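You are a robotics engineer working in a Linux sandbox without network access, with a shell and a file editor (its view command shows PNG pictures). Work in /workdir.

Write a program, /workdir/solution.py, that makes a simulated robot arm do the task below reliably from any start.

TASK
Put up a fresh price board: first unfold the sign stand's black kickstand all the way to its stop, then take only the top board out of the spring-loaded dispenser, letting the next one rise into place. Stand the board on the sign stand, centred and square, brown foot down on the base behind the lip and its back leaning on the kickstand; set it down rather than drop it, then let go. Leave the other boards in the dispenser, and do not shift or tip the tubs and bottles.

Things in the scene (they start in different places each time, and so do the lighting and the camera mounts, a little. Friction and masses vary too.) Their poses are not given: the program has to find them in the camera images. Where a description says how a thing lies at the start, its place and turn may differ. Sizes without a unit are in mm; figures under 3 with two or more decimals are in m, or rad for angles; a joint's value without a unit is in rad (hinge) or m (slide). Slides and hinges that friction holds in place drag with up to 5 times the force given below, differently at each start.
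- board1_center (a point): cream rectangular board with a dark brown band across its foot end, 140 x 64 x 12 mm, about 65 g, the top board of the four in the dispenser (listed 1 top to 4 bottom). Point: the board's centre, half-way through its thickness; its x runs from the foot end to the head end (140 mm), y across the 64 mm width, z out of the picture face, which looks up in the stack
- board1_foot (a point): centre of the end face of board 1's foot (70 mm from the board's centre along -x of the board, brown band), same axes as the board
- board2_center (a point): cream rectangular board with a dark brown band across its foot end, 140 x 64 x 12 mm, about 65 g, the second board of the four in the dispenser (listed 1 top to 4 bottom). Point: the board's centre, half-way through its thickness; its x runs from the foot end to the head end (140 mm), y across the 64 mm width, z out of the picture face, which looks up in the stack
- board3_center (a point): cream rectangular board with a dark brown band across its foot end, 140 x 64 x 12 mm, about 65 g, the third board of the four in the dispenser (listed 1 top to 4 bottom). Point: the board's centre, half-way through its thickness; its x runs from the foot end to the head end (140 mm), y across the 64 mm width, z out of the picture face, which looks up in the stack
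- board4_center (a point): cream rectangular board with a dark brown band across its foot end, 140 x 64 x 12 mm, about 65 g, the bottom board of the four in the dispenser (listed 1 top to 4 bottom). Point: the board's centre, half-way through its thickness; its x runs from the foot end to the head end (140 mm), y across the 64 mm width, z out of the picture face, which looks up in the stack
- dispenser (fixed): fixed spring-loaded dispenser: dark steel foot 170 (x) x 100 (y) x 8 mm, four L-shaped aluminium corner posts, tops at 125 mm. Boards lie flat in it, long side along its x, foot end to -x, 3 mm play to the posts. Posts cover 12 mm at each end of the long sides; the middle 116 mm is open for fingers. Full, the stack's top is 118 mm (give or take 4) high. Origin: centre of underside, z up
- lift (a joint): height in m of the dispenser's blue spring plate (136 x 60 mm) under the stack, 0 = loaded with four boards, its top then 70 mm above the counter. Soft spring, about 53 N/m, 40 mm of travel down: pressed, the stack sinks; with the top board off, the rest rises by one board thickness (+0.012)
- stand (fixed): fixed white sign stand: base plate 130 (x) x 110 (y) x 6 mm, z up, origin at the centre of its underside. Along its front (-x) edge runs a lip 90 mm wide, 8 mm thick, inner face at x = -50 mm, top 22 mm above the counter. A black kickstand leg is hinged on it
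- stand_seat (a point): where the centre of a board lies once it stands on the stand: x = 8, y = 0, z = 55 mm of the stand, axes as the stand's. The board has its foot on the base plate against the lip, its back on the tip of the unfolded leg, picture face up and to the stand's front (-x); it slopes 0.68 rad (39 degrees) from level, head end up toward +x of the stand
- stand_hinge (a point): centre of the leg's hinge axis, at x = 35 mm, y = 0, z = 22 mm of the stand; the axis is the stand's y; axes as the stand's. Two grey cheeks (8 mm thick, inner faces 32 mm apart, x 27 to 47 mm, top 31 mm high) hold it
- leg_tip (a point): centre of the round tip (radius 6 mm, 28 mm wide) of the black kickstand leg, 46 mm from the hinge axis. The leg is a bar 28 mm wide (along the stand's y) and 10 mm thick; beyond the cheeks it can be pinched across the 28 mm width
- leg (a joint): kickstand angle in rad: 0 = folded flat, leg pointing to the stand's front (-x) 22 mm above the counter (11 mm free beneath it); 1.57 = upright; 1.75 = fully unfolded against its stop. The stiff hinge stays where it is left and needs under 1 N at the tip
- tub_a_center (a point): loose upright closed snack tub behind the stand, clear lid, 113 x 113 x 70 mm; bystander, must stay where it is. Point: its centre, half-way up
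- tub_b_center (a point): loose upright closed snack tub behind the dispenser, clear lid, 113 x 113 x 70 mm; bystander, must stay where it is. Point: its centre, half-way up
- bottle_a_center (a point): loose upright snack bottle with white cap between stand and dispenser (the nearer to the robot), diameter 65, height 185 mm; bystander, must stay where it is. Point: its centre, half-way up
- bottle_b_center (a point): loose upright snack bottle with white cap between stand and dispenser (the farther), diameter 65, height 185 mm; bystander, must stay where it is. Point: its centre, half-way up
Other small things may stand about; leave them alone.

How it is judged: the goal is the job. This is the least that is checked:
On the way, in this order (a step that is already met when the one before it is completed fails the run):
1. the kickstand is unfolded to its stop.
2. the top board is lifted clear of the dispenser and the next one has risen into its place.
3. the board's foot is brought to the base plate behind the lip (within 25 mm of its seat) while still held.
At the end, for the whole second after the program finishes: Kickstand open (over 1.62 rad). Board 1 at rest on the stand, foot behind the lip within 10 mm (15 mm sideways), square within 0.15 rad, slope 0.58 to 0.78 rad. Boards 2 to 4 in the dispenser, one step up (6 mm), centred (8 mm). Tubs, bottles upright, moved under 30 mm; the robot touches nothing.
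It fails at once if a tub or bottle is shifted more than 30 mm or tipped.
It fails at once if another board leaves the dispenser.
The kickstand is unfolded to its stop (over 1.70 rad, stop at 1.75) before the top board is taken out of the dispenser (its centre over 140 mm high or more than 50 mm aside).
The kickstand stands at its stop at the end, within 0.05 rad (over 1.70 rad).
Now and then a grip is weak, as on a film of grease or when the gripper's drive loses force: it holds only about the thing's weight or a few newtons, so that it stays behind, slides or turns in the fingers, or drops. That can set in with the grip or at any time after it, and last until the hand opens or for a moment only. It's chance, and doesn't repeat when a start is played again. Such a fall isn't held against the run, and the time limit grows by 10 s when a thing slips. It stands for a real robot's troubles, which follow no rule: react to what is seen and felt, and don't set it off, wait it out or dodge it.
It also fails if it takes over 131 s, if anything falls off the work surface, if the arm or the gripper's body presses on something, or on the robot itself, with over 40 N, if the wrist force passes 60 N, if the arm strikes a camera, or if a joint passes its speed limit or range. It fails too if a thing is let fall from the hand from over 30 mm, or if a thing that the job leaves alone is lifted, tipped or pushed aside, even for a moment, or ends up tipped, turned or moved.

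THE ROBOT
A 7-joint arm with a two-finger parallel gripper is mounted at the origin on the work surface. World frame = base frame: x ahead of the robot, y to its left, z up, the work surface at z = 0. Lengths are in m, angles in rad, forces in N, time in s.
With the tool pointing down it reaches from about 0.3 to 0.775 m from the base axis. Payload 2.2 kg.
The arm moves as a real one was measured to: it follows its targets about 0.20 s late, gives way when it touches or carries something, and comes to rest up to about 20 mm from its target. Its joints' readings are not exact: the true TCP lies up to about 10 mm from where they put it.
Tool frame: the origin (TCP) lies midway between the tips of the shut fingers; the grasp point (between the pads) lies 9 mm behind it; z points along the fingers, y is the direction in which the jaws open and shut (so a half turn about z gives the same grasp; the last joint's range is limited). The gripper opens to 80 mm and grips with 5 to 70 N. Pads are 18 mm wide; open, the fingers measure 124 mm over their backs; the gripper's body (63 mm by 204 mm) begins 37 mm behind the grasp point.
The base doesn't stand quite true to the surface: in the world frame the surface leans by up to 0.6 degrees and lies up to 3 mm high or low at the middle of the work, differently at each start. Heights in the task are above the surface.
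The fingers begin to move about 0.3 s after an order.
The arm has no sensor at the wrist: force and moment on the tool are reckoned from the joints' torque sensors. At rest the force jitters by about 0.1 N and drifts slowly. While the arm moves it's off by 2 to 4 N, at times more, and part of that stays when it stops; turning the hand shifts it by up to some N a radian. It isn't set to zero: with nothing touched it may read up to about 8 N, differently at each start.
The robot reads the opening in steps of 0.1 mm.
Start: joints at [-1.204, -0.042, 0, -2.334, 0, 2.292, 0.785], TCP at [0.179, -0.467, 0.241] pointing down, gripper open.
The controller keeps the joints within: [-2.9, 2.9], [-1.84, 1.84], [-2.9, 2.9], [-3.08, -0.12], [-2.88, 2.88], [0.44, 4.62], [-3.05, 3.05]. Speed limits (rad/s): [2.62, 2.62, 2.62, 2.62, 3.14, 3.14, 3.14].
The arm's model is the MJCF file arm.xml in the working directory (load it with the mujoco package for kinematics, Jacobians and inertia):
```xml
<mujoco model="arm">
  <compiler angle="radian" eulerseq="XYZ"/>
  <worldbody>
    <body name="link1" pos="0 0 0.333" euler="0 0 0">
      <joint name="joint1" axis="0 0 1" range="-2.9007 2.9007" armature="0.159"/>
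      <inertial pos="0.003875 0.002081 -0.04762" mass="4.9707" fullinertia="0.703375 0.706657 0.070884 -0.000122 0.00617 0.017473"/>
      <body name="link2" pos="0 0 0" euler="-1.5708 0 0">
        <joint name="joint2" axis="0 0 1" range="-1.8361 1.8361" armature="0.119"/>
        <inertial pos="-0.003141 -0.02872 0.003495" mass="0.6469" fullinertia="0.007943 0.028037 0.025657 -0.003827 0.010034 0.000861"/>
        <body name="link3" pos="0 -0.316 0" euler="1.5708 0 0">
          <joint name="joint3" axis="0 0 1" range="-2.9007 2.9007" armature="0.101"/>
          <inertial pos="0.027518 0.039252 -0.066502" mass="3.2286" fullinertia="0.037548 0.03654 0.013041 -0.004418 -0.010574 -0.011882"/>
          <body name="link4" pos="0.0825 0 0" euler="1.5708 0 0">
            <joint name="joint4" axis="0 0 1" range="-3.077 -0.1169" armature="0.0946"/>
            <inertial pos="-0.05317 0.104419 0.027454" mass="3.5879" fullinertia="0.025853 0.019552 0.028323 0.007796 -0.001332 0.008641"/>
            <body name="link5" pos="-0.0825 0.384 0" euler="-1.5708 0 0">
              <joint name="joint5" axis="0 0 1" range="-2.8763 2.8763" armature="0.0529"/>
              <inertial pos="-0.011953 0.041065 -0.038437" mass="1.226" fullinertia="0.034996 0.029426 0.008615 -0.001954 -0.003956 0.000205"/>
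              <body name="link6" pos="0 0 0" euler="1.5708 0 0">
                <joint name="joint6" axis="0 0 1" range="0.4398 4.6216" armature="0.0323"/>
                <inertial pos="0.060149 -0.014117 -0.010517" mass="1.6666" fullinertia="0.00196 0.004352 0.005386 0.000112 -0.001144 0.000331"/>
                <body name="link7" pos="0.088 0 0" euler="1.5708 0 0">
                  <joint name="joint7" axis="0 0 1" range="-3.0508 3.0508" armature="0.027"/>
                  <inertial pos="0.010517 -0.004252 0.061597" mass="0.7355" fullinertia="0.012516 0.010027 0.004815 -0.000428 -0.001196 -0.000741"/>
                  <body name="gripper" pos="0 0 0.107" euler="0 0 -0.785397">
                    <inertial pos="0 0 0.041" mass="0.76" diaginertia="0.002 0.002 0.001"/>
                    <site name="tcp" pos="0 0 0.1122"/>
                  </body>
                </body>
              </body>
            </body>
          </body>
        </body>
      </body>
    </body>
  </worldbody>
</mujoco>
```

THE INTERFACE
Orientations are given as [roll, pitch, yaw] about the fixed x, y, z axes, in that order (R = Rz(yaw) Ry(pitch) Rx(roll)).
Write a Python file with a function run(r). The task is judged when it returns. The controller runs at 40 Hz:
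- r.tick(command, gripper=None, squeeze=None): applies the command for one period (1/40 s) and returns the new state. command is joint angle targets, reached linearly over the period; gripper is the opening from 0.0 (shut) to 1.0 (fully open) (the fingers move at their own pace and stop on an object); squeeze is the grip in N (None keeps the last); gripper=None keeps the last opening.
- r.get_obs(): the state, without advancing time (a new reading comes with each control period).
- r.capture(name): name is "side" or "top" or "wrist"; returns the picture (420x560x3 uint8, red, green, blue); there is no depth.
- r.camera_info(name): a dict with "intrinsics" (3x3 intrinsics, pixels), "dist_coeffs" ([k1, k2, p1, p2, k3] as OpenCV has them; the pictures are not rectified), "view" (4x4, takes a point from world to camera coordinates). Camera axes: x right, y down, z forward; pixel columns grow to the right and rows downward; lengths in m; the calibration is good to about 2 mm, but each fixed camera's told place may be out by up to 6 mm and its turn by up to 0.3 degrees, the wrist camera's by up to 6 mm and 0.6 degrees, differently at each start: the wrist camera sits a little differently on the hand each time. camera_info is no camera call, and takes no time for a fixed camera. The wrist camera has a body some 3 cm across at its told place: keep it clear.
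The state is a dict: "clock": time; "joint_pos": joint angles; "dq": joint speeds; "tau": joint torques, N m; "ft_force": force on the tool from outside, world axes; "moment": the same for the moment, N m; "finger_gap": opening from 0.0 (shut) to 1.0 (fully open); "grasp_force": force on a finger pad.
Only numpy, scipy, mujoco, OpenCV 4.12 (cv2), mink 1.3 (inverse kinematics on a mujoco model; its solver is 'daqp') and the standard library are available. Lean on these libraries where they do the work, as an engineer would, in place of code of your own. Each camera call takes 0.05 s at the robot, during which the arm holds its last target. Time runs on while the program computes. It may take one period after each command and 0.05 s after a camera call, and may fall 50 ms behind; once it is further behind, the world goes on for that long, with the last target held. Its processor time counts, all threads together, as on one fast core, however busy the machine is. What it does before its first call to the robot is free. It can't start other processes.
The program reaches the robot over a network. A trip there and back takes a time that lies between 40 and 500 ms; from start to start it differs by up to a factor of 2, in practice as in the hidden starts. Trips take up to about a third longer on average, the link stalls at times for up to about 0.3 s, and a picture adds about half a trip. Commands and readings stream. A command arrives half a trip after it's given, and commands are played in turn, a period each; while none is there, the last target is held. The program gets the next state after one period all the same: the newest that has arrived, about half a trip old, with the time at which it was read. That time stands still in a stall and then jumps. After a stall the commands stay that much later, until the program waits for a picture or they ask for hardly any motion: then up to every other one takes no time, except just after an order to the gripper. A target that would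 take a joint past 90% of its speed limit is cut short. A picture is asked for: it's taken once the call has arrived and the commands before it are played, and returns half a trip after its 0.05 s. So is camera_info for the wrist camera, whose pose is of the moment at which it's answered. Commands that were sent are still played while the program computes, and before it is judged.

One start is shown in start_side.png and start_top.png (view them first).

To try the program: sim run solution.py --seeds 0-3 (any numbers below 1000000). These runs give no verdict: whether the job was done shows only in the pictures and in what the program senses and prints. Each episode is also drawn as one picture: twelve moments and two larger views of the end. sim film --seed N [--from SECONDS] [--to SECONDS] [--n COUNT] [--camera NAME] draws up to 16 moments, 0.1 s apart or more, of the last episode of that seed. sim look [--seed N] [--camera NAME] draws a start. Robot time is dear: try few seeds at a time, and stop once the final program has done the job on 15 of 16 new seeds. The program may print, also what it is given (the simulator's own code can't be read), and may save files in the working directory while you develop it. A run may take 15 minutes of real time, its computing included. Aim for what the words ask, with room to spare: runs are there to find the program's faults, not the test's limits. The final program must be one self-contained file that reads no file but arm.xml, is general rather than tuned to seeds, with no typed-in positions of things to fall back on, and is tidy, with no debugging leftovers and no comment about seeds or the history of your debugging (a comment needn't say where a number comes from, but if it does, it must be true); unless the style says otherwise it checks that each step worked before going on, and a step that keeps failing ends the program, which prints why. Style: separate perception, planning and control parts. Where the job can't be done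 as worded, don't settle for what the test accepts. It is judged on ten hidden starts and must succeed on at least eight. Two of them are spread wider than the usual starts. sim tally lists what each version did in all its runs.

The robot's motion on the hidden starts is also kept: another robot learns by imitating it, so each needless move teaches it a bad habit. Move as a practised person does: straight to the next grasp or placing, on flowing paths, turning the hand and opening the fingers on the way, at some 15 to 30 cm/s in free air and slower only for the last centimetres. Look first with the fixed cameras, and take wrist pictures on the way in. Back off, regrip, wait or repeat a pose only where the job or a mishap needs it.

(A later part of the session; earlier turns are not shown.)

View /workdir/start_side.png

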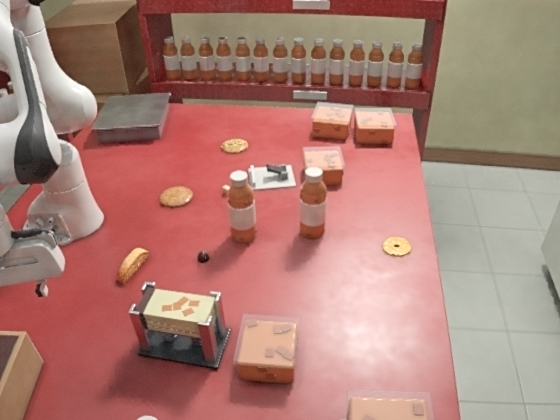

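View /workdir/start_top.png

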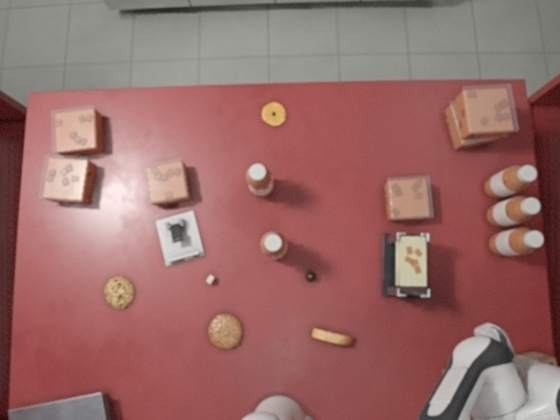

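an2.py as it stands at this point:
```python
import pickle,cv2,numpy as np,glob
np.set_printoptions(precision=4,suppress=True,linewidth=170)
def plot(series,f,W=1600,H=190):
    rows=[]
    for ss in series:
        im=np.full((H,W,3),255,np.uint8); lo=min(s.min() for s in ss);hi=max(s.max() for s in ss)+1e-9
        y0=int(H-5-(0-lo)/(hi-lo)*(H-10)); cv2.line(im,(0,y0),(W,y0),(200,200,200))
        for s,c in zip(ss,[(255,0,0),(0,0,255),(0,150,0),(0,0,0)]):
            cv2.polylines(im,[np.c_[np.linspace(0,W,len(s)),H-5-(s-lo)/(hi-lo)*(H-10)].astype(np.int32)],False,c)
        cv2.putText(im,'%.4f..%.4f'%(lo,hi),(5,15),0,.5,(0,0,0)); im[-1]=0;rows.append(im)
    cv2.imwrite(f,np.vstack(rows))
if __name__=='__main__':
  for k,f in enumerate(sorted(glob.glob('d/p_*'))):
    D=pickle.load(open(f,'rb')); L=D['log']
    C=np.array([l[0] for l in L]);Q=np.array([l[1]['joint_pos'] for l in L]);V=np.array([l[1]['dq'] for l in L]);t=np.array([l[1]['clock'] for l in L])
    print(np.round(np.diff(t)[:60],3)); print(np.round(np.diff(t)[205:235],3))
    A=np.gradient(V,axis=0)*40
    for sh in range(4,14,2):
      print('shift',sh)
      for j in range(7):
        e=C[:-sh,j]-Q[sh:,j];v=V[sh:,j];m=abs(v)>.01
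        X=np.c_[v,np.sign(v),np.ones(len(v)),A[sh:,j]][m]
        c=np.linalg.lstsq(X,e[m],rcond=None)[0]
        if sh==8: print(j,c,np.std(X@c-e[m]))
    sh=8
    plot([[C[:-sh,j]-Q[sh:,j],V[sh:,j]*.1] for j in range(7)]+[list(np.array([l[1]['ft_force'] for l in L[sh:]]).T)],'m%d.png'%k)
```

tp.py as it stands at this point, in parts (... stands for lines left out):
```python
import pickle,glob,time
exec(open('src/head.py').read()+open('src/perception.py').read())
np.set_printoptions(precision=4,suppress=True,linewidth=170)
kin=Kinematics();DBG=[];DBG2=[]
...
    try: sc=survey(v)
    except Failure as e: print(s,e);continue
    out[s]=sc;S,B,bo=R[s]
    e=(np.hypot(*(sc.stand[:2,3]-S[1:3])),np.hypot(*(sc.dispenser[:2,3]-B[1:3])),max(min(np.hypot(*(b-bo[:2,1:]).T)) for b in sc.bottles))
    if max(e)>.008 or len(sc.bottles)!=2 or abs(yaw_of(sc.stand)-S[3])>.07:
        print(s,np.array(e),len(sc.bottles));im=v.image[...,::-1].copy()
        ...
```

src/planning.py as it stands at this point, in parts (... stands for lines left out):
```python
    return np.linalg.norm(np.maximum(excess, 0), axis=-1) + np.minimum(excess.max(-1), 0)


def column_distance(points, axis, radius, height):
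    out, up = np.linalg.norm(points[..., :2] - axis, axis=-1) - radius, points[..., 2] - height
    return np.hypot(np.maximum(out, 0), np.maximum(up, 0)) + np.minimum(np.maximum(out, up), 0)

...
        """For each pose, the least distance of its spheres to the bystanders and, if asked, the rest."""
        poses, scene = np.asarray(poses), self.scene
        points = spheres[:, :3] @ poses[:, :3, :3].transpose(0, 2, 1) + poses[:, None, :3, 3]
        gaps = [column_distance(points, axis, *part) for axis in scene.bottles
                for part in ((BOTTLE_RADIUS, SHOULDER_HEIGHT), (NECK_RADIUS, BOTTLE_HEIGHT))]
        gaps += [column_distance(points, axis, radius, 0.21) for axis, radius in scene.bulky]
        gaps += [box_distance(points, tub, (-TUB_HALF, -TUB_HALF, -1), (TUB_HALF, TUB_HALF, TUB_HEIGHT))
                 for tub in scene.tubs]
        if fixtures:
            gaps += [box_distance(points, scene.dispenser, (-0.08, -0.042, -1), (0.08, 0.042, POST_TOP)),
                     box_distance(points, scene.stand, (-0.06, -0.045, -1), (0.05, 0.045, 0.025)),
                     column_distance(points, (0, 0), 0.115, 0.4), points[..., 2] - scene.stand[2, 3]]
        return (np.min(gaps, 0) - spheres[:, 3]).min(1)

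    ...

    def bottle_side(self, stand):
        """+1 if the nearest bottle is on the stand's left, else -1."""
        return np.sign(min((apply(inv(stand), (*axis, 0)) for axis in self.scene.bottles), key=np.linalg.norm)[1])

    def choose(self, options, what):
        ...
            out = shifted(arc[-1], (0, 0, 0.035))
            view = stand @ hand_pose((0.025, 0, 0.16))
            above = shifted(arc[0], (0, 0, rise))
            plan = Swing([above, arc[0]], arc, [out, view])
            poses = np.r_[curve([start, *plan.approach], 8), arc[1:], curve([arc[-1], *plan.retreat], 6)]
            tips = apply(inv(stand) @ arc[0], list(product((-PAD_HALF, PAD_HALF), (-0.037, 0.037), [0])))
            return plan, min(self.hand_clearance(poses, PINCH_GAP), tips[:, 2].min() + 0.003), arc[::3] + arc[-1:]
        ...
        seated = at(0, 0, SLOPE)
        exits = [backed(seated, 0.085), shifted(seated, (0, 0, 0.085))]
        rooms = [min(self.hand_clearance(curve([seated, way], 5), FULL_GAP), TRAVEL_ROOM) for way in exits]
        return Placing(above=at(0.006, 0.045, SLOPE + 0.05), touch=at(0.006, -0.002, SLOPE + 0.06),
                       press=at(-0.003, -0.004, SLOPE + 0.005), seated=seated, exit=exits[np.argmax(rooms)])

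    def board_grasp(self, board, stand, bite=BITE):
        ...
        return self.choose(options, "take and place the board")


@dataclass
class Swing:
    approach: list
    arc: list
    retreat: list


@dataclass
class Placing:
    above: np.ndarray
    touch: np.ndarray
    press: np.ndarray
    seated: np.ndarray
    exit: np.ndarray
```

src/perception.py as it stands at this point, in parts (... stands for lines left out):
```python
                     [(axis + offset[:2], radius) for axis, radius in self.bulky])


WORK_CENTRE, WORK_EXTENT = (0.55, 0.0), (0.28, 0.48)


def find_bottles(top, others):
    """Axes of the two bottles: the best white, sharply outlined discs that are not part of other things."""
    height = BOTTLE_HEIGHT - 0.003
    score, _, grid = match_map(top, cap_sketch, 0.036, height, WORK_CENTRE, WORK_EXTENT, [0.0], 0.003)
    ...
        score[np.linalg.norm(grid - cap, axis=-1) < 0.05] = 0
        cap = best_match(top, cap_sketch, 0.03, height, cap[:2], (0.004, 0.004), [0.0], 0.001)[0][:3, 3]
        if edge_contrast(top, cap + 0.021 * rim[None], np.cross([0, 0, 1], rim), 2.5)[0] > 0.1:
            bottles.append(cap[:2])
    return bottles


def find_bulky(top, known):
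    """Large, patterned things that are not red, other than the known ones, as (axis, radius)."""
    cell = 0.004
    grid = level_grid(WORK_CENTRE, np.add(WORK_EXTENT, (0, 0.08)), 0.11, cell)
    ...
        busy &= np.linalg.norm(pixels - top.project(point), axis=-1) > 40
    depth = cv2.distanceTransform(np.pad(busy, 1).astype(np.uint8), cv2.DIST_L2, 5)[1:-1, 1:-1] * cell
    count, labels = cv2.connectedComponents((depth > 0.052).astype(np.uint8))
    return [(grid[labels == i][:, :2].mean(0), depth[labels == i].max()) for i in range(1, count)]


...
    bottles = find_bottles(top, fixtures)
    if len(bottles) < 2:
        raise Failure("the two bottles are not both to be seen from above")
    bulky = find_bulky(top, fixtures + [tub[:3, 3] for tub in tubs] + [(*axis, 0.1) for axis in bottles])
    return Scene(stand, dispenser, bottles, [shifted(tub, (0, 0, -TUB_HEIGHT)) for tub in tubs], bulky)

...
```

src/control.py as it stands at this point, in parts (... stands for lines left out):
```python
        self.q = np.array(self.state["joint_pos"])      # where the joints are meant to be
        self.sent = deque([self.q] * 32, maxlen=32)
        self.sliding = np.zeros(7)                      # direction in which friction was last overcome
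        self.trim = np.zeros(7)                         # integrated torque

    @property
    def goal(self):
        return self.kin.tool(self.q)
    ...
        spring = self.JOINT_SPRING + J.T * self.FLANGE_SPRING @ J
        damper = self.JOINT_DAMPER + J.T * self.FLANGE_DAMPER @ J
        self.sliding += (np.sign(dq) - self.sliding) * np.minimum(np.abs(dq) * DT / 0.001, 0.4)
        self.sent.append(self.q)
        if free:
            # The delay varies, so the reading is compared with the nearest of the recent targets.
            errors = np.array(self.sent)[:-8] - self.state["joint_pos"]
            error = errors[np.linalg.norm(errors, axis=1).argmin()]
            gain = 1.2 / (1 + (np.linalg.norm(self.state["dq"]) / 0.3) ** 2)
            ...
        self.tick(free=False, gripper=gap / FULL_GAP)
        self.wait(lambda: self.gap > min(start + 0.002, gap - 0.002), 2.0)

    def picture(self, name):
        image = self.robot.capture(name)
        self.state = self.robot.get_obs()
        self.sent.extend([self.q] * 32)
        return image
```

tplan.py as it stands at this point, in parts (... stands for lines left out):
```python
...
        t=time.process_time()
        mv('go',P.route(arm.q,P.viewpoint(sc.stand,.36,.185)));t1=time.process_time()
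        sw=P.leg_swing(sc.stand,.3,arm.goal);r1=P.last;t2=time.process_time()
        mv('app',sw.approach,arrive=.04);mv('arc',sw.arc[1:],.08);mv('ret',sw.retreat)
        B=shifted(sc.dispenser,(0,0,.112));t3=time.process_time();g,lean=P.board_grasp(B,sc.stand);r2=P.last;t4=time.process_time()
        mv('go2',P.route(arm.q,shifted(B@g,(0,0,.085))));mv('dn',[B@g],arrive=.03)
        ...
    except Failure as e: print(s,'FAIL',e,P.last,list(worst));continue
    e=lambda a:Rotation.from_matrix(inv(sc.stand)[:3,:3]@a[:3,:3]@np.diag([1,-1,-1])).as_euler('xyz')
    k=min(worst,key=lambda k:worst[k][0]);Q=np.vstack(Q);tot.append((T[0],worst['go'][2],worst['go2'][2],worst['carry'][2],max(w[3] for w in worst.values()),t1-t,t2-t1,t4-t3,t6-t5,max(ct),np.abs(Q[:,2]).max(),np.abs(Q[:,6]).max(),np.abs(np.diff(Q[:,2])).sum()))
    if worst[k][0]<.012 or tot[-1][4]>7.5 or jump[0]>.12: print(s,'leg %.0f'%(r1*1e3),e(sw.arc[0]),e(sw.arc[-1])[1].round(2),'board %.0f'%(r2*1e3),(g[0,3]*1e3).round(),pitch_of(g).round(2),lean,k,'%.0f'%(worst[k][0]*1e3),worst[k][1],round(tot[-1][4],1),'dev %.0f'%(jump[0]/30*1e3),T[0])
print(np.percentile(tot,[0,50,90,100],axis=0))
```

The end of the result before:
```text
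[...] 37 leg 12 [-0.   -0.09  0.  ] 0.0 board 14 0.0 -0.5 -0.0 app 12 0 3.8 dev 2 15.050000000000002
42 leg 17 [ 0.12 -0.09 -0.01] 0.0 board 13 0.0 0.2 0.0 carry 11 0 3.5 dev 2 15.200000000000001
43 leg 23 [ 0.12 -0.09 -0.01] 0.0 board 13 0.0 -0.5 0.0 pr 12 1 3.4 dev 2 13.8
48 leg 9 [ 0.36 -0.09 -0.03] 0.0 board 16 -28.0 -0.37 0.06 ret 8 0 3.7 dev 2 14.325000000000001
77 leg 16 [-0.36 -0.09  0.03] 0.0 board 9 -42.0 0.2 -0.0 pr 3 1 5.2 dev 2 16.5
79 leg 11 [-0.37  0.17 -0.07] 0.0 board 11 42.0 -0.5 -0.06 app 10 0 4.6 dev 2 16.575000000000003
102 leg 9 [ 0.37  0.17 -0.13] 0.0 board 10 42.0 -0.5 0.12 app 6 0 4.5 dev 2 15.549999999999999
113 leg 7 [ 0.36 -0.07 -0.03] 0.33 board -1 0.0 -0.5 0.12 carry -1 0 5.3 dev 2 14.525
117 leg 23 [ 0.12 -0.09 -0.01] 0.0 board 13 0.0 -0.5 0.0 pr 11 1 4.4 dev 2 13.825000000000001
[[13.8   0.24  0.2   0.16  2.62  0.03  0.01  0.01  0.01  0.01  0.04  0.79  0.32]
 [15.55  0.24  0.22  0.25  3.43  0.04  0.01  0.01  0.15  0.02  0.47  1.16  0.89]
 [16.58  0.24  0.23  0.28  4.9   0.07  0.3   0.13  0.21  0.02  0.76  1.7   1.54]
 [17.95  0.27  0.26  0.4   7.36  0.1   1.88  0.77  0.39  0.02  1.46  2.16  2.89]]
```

```bash
cd /workdir; python - <<'E'
s=open('src/perception.py').read()
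a=s.index("@dataclass\nclass Scene");b=s.index("WORK_CENTRE, WORK_EXTENT =")
s=s[:a]+'''@dataclass
class Scene:
    """Poses and points on the counter under each thing."""
    stand: np.ndarray
    dispenser: np.ndarray
    bottles: list
    tubs: list
    bulky: list             # (point, radius) of large things that the task does not name

    def corrected(self, stand, dispenser=None):
        """The scene with the fixtures where the hand found them, and the rest moved along with them."""
        pairs = [(self.stand, stand)] + ([] if dispenser is None else [(self.dispenser, dispenser)])

        def offset(point):
            weights = [1 / (np.linalg.norm(point - old[:3, 3]) + 0.01) ** 2 for old, _ in pairs]
            return np.average([new[:3, 3] - old[:3, 3] for old, new in pairs], 0, weights)

        return Scene(stand, shifted(self.dispenser, offset(self.dispenser[:3, 3])) if dispenser is None else dispenser,
                     [p + offset(p) for p in self.bottles], [shifted(T, offset(T[:3, 3])) for T in self.tubs],
                     [(p + offset(p), radius) for p, radius in self.bulky])


'''+s[b:]
s=s.replace("bottles.append(cap[:2])","bottles.append(cap * [1, 1, 0])").replace("[(*axis, 0.1) for axis in bottles]","[p + (0, 0, 0.1) for p in bottles]").replace("grid[labels == i][:, :2].mean(0)","grid[labels == i].mean(0) * [1, 1, 0]").replace("as (axis, radius)","as (point, radius)").replace("Axes of the two bottles:","Places of the two bottles:")
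open('src/perception.py','w').write(s)
s=open('src/planning.py').read()
s=s.replace("def column_distance(points, axis, radius, height):\n    out, up = np.linalg.norm(points[..., :2] - axis, axis=-1) - radius, points[..., 2] - height","def column_distance(points, base, radius, height):\n    out, up = np.linalg.norm(points[..., :2] - base[:2], axis=-1) - radius, points[..., 2] - base[2] - height")
s=s.replace("column_distance(points, axis, *part) for axis in","column_distance(points, base, *part) for base in").replace("axis, radius, 0.21) for axis, radius","base, radius, 0.21) for base, radius").replace("(0, 0), 0.115","(0, 0, 0), 0.115")
s=s.replace("min((apply(inv(stand), (*axis, 0)) for axis in self.scene.bottles), key","min(apply(inv(stand), self.scene.bottles), key")
s=s.replace('''            plan = Swing([above, arc[0]], arc, [out, view])
            poses = np.r_[curve([start, *plan.approach], 8), arc[1:], curve([arc[-1], *plan.retreat], 6)]''','''            push, eased = (shifted(arc[-1], extra * stand[:3, 0]) for extra in (0.016, 0.006))
            plan = Swing([above, arc[0]], [*arc[1:], push], eased, [out, view])
            poses = np.r_[curve([start, *plan.approach], 8), plan.arc, curve([eased, *plan.retreat], 6)]''')
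s=s.replace("    arc: list\n","    arc: list               # ends beyond the stop, so that the soft arm presses the leg home\n    eased: np.ndarray\n")
s=s.replace("above=at(0.006, 0.045, SLOPE + 0.05), touch=at(0.006, -0.002, SLOPE + 0.06)","above=at(0.008, 0.045, SLOPE + 0.05), touch=at(0.008, 0.0, SLOPE + 0.08)").replace("at(-0.003, -0.004, SLOPE + 0.005)","at(-0.004, -0.005, SLOPE + 0.02)")
open('src/planning.py','w').write(s)
s=open('src/control.py').read()
a=s.index("    def open(");b=s.index("    def picture")
s=s[:a]+'''    def release(self, gap, ease_to):
        """Open the fingers, easing off to a pose in the time they take to start moving."""
        started = self.periods
        self.move([ease_to], speed=0.04, free=False, gap=gap)
        self.wait(lambda: (self.periods - started) * DT > 0.55, 1.0)

'''+s[b:]
s=s.replace("        self.sent.append(self.q)\n        if free:","        self.sent.append(self.q)\n        self.periods += 1\n        self.free_for = self.free_for + 1 if free else 0\n        if self.free_for > 36:").replace("# integrated torque\n","# integrated torque\n        self.periods, self.free_for = 0, 40\n")
s=s.replace("self.sent.extend([self.q] * 32)\n","self.sent.extend([self.q] * 32)\n        self.free_for += 20\n")
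open('src/control.py','w').write(s)
s=open('tplan.py').read()
s=s.replace("mv('arc',sw.arc[1:],.08)","mv('arc',sw.arc,.08)").replace("e(sw.arc[0]),e(sw.arc[-1])","e(sw.approach[-1]),e(sw.arc[-1])")
open('tplan.py','w').write(s)
s=open('tp.py').read()
s=s.replace("np.hypot(*(b-bo[:2,1:]).T)","np.hypot(*(b[:2]-bo[:2,1:]).T)").replace("[*b,.185]","[*b[:2],.185]").replace("(a-[.355","(a[:2]-[.355")
open('tp.py','w').write(s)
E
cat > src/job.py <<'E'

# ======================================================================== the job

class Job:
    def __init__(self, robot):
        self.kin = Kinematics()
        self.arm = Arm(robot, self.kin)
        self.cameras = {name: robot.camera_info(name) for name in ("top", "side", "wrist")}
        self.told_mount = self.cameras["wrist"]["view"] @ self.arm.tool
        self.finger_fits = []
        self.surveyed = survey(self.fixed_view("top"))
        self.planner = Planner(self.kin, self.surveyed)
        self.stand, self.dispenser = self.surveyed.stand, None

    def say(self, text):
        print(f"{self.arm.state['clock']:6.1f} s  {text}")

    def fixed_view(self, name):
        return View(self.arm.picture(name), self.cameras[name], self.cameras[name]["view"])

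    def wrist_view(self, empty=True):
        """A wrist picture in world coordinates. Empty fingers in it correct the camera's told mount."""
        image, info = self.arm.picture("wrist"), self.cameras["wrist"]
        if empty:
            fingers, share = locate_fingers(View(image, info, self.told_mount), self.arm.gap)
            self.dbg('fingers',fingers[:3,3]*1e3,share)
            if share > 0.75:
                self.finger_fits.append(np.r_[fingers[:3, 3], turn_of(fingers)])
        correction = pose(*np.split(np.median(self.finger_fits, 0), 2)) if self.finger_fits else np.eye(4)
        return View(image, info, self.told_mount @ correction @ inv(self.arm.tool))

    def dbg(self,*a): pass

    def travel(self, goal, gap=FULL_GAP):
        self.arm.move(self.planner.route(self.arm.q, goal), gap=gap)

    def look_at_stand(self):
        """Update the stand's pose and return the leg's angle."""
        for _ in range(3):
            view = self.wrist_view()
            stand, share = locate_stand(view, self.stand)
            self.dbg('stand',stand[:3,3]*1e3,share)
            if share > 0.6:
                self.stand = stand
                self.planner.scene = self.surveyed.corrected(stand, self.dispenser)
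                return leg_angle(view, stand)
        raise Failure("the wrist camera does not find the stand")

    def unfold_leg(self):
        arm = self.arm
        self.travel(self.planner.viewpoint(self.stand, 0.36, 0.185))
        angle = self.look_at_stand()
        for attempt in range(5):
            self.say(f"kickstand at {angle:.2f} rad")
            swing = self.planner.leg_swing(self.stand, angle, arm.goal)
            self.dbg('room',self.planner.last)
            arm.move(swing.approach, arrive=0.05, gap=PINCH_GAP)
            pinched = arm.close(12.0) > 0.7 * LEG_WIDTH
            self.dbg('pinch',arm.gap*1e3,(arm.tool-arm.goal)[:3,3]*1e3)
            if pinched and arm.move(swing.arc, speed=0.09, arrive=0.04, free=False, abort=lambda: arm.gap < 0.7 * LEG_WIDTH):
                arm.release(FULL_GAP, swing.eased)
            else:
                self.say("the kickstand is not in the fingers")
                arm.release(PINCH_GAP, arm.goal)
            arm.move(swing.retreat, gap=FULL_GAP)
            angle = self.look_at_stand()
            if angle > LEG_STOP - 0.035:
                self.say(f"kickstand at its stop ({angle:.2f} rad)")
                return
        raise Failure("the kickstand does not reach its stop")

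    def fetch(self):
        arm = self.arm
        board = shifted(self.planner.scene.dispenser, (0, 0, STACK_TOP - BOARD_HALF[2]))
        grasp, lean = self.planner.board_grasp(board, self.stand)
        self.travel(shifted(board @ grasp, (0, 0, 0.085)))
        board, share = locate_flat_board(self.wrist_view(), board)
        self.dbg('board',board[:3,3]*1e3,turn_of(board),share)
        self.dispenser = pose(board[:3, 3] - (0, 0, STACK_TOP - BOARD_HALF[2]), (0, 0, yaw_of(board)))
        self.planner.scene = self.surveyed.corrected(self.stand, self.dispenser)
        grasp, lean = self.planner.board_grasp(board, self.stand)
        self.dbg('room',self.planner.last,grasp[0,3],pitch_of(grasp),lean)
        take = board @ grasp
        arm.move([shifted(take, (0, 0, 0.04)), take], arrive=0.025)
        arm.settle((0.003, 0.003, 0.001))
        self.dbg('settled',(arm.tool-arm.goal)[:3,3]*1e3)
        gap = arm.close(40.0)
        self.dbg('grip',gap*1e3,(arm.tool-arm.goal)[:3,3]*1e3)
        held = inv(arm.tool) @ board
        put = self.planner.placing(self.stand, inv(grasp), lean)
        lift = [shifted(take, (0, 0, 0.02)), shifted(take, (0, 0, 0.045))]
        if not arm.move(self.planner.route(arm.q, put.above, gap, held, lift), leave=0.05, abort=lambda: arm.gap < 0.058):
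            self.wrist_view(False)
            raise Failure("lost")
        view = self.wrist_view(False)
        board, share = fit_edges(view, arm.tool @ held, BOARD_EDGES, [0.005] * 3 + [0.02, 0.05, 0.02], (14, 7, 4, 2.5))
        d=inv(held)@inv(arm.tool)@board
        self.dbg('inhand',d[:3,3]*1e3,turn_of(d),share)
        held = inv(arm.tool) @ board
        put = self.planner.placing(self.stand, held, lean)
        arm.move([put.touch], arrive=0.03)
        arm.move([put.press], speed=0.03, free=False)
        arm.wait(lambda: False, 0.5)
        self.dbg('pressed',(inv(self.stand)[:3,:3]@(arm.tool-arm.goal)[:3,3])*1e3)
        arm.release(FULL_GAP, put.seated)
        arm.move([put.exit], leave=0.08)
        view = self.wrist_view()
        seat = self.stand @ pose(SEAT, (0, -SLOPE, 0))
        board, share = fit_edges(view, seat, BOARD_EDGES, [0.005] * 3 + [0.05] * 3, (16, 8, 4, 2.5))
        d=inv(self.stand)@board
        self.dbg('final',(d[:3,3]-SEAT)*1e3,Rotation.from_matrix(d[:3,:3]).as_euler('xyz'),share)


def run(r):
    try:
        job = Job(r)
        job.unfold_leg()
        job.fetch()
    except Failure as failure:
        print("Stopped:", failure)
E
cat > wrap.py <<'E'


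import pickle as _pk
np.set_printoptions(precision=3,suppress=True,linewidth=170)
_run=run
def run(r):
    D={'log':[],'pics':[],'ev':[]}
    class R:
        def __getattr__(s,n): return getattr(r,n)
        def tick(s,c,**k):
            o=r.tick(c,**k);D['log'].append((c.copy(),o,D['job'].arm.q.copy(),k));return o
        def capture(s,n):
            im=r.capture(n);D['pics'].append((n,im,r.get_obs(),len(D['log'])));return im
    init=Job.__init__
    def i2(s,rr): D['job']=s;init(s,rr)
    Job.__init__=i2
    Job.dbg=lambda s,*a:print('%6.1f'%s.arm.state['clock'],'   #',*[np.round(x,3) if not isinstance(x,str) else x for x in a])
    try: _run(R())
    finally:
        j=D.pop('job');D['cams']=j.cameras;D['mount']=j.told_mount;D['fits']=j.finger_fits;D['stand']=j.stand;D['scene']=j.planner.scene.__dict__
        n='d/r_%03d_%03d.pkl'%(j.surveyed.stand[0,3]*1e3,j.surveyed.stand[1,3]*1e3);print(n);_pk.dump(D,open(n,'wb'))
E
cat > mk.sh <<'E'
cat src/head.py src/perception.py src/planning.py src/control.py src/job.py > full.py; cat full.py wrap.py > dbg.py
E
sh mk.sh; sim run dbg.py --seeds 2,9
```

```text
seed 2: ran (25.47 s, 0.73 s of it while the program computed)
  peaks (forces smoothed over 0.04 s; joint_speed as a share of its limit): {'wrist_N': 10.22, 'joint_speed': 0.31}
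  printed:
       3.8    # fingers [-3.736  1.027  0.118] 1.0
       3.8    # stand [ 533.814 -290.298    2.955] 1.0
       3.8 s  kickstand at 0.32 rad
       3.8    # room 0.031
       6.2    # pinch 27.774 [0.347 0.51  0.639]
       9.7    # fingers [-3.651  1.11   0.044] 1.0
       9.7    # stand [ 530.427 -291.545    2.54 ] 0.992
       9.7 s  kickstand at its stop (1.78 rad)
      13.2    # fingers [-3.642  1.096  0.023] 1.0
      13.2    # board [416.516 260.294 116.847] [ 0.008 -0.002 -0.241] 0.99
      13.2    # room 0.023 0.0 -0.25 0.0
      14.8    # settled [ 0.32  -0.412  0.764]
      15.8    # grip 63.05 [ 0.186 -0.162  0.648]
      19.7    # inhand [-0.159  0.177 -0.463] [ 0.011 -0.014  0.   ] 0.655
      21.8    # pressed [6.667 0.091 4.726]
      23.9    # fingers [-3.757  1.02   0.139] 1.0
      23.9    # final [ 3.381 -0.274 -3.823] [-0.002 -0.65   0.005] 0.816
    d/r_538_-283.pkl
seed 9: ran (28.35 s, 0.75 s of it while the program computed)
  peaks (forces smoothed over 0.04 s; joint_speed as a share of its limit): {'wrist_N': 10.24, 'joint_speed': 0.32}
  printed:
       5.6    # fingers [ 0.706  2.695 -2.018] 0.975
       5.6    # stand [517.003 266.421   3.262] 1.0
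       5.6 s  kickstand at 0.33 rad
       5.6    # room 0.031
       8.2    # pinch 27.774 [0.571 0.002 0.706]
      11.9    # fingers [ 0.722  2.794 -2.031] 1.0
      11.9    # stand [515.915 263.028   2.902] 0.983
      11.9 s  kickstand at its stop (1.77 rad)
      15.5    # fingers [ 0.657  2.788 -1.948] 1.0
      15.5    # board [ 588.55  -257.358  117.559] [-0.01   0.009  0.176] 1.0
      15.5    # room 0.023 0.0 -0.25 -0.0
      17.2    # settled [-0.056 -0.166  0.149]
      18.4    # grip 63.151 [-0.086 -0.714  0.068]
      22.3    # inhand [ 0.488 -0.449 -0.234] [ 0.005 -0.015 -0.001] 0.648
      24.4    # pressed [ 5.018 -0.023  5.308]
      26.8    # fingers [ 0.688  2.684 -2.014] 1.0
      26.8    # final [ 1.821 -0.869 -2.153] [-0.004 -0.658  0.003] 0.836
    d/r_518_268.pkl
seed 2 drawn, picture: /workdir/pics/film_11_2.png
seed 9 drawn, picture: /workdir/pics/film_11_9.png
2 run
```

View /workdir/pics/film_11_2.png

```bash
cd /workdir; cat > show.py <<'E'
import pickle,sys,cv2,numpy as np
exec(open('src/head.py').read())
from an2 import plot
kin=Kinematics();ims=[]
for f in sys.argv[1:]:
    D=pickle.load(open(f,'rb'));ims+=[p[1][...,::-1] for p in D['pics']]
ims=(ims+[ims[0]*0]*2)[:(len(ims)+2)//3*3]
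cv2.imwrite('m.png',np.vstack([np.hstack(ims[i:i+3]) for i in range(0,len(ims),3)]))
L=D['log'];S=inv(D['stand']);P=np.array([(S@kin.tool(l[1]['joint_pos']))[:3,3] for l in L]);G=np.array([(S@kin.tool(l[2]))[:3,3] for l in L]);t=np.array([l[1]['clock'] for l in L])
V=np.linalg.norm(np.gradient(G,axis=0),axis=1)*40
plot([[P[:,i],G[:,i]] for i in (0,2)]+[[V],[np.array([l[1]['finger_gap']*80 for l in L]),np.array([l[1]['grasp_force'] for l in L])],list(np.array([l[1]['ft_force'] for l in L]).T),list(np.array([l[0] for l in L]).T[[0,2,4,6]]),[t]],'m0.png')
E
python show.py d/r_538_-283.pkl d/r_518_268.pkl
```

View /workdir/m.png

View /workdir/m0.png

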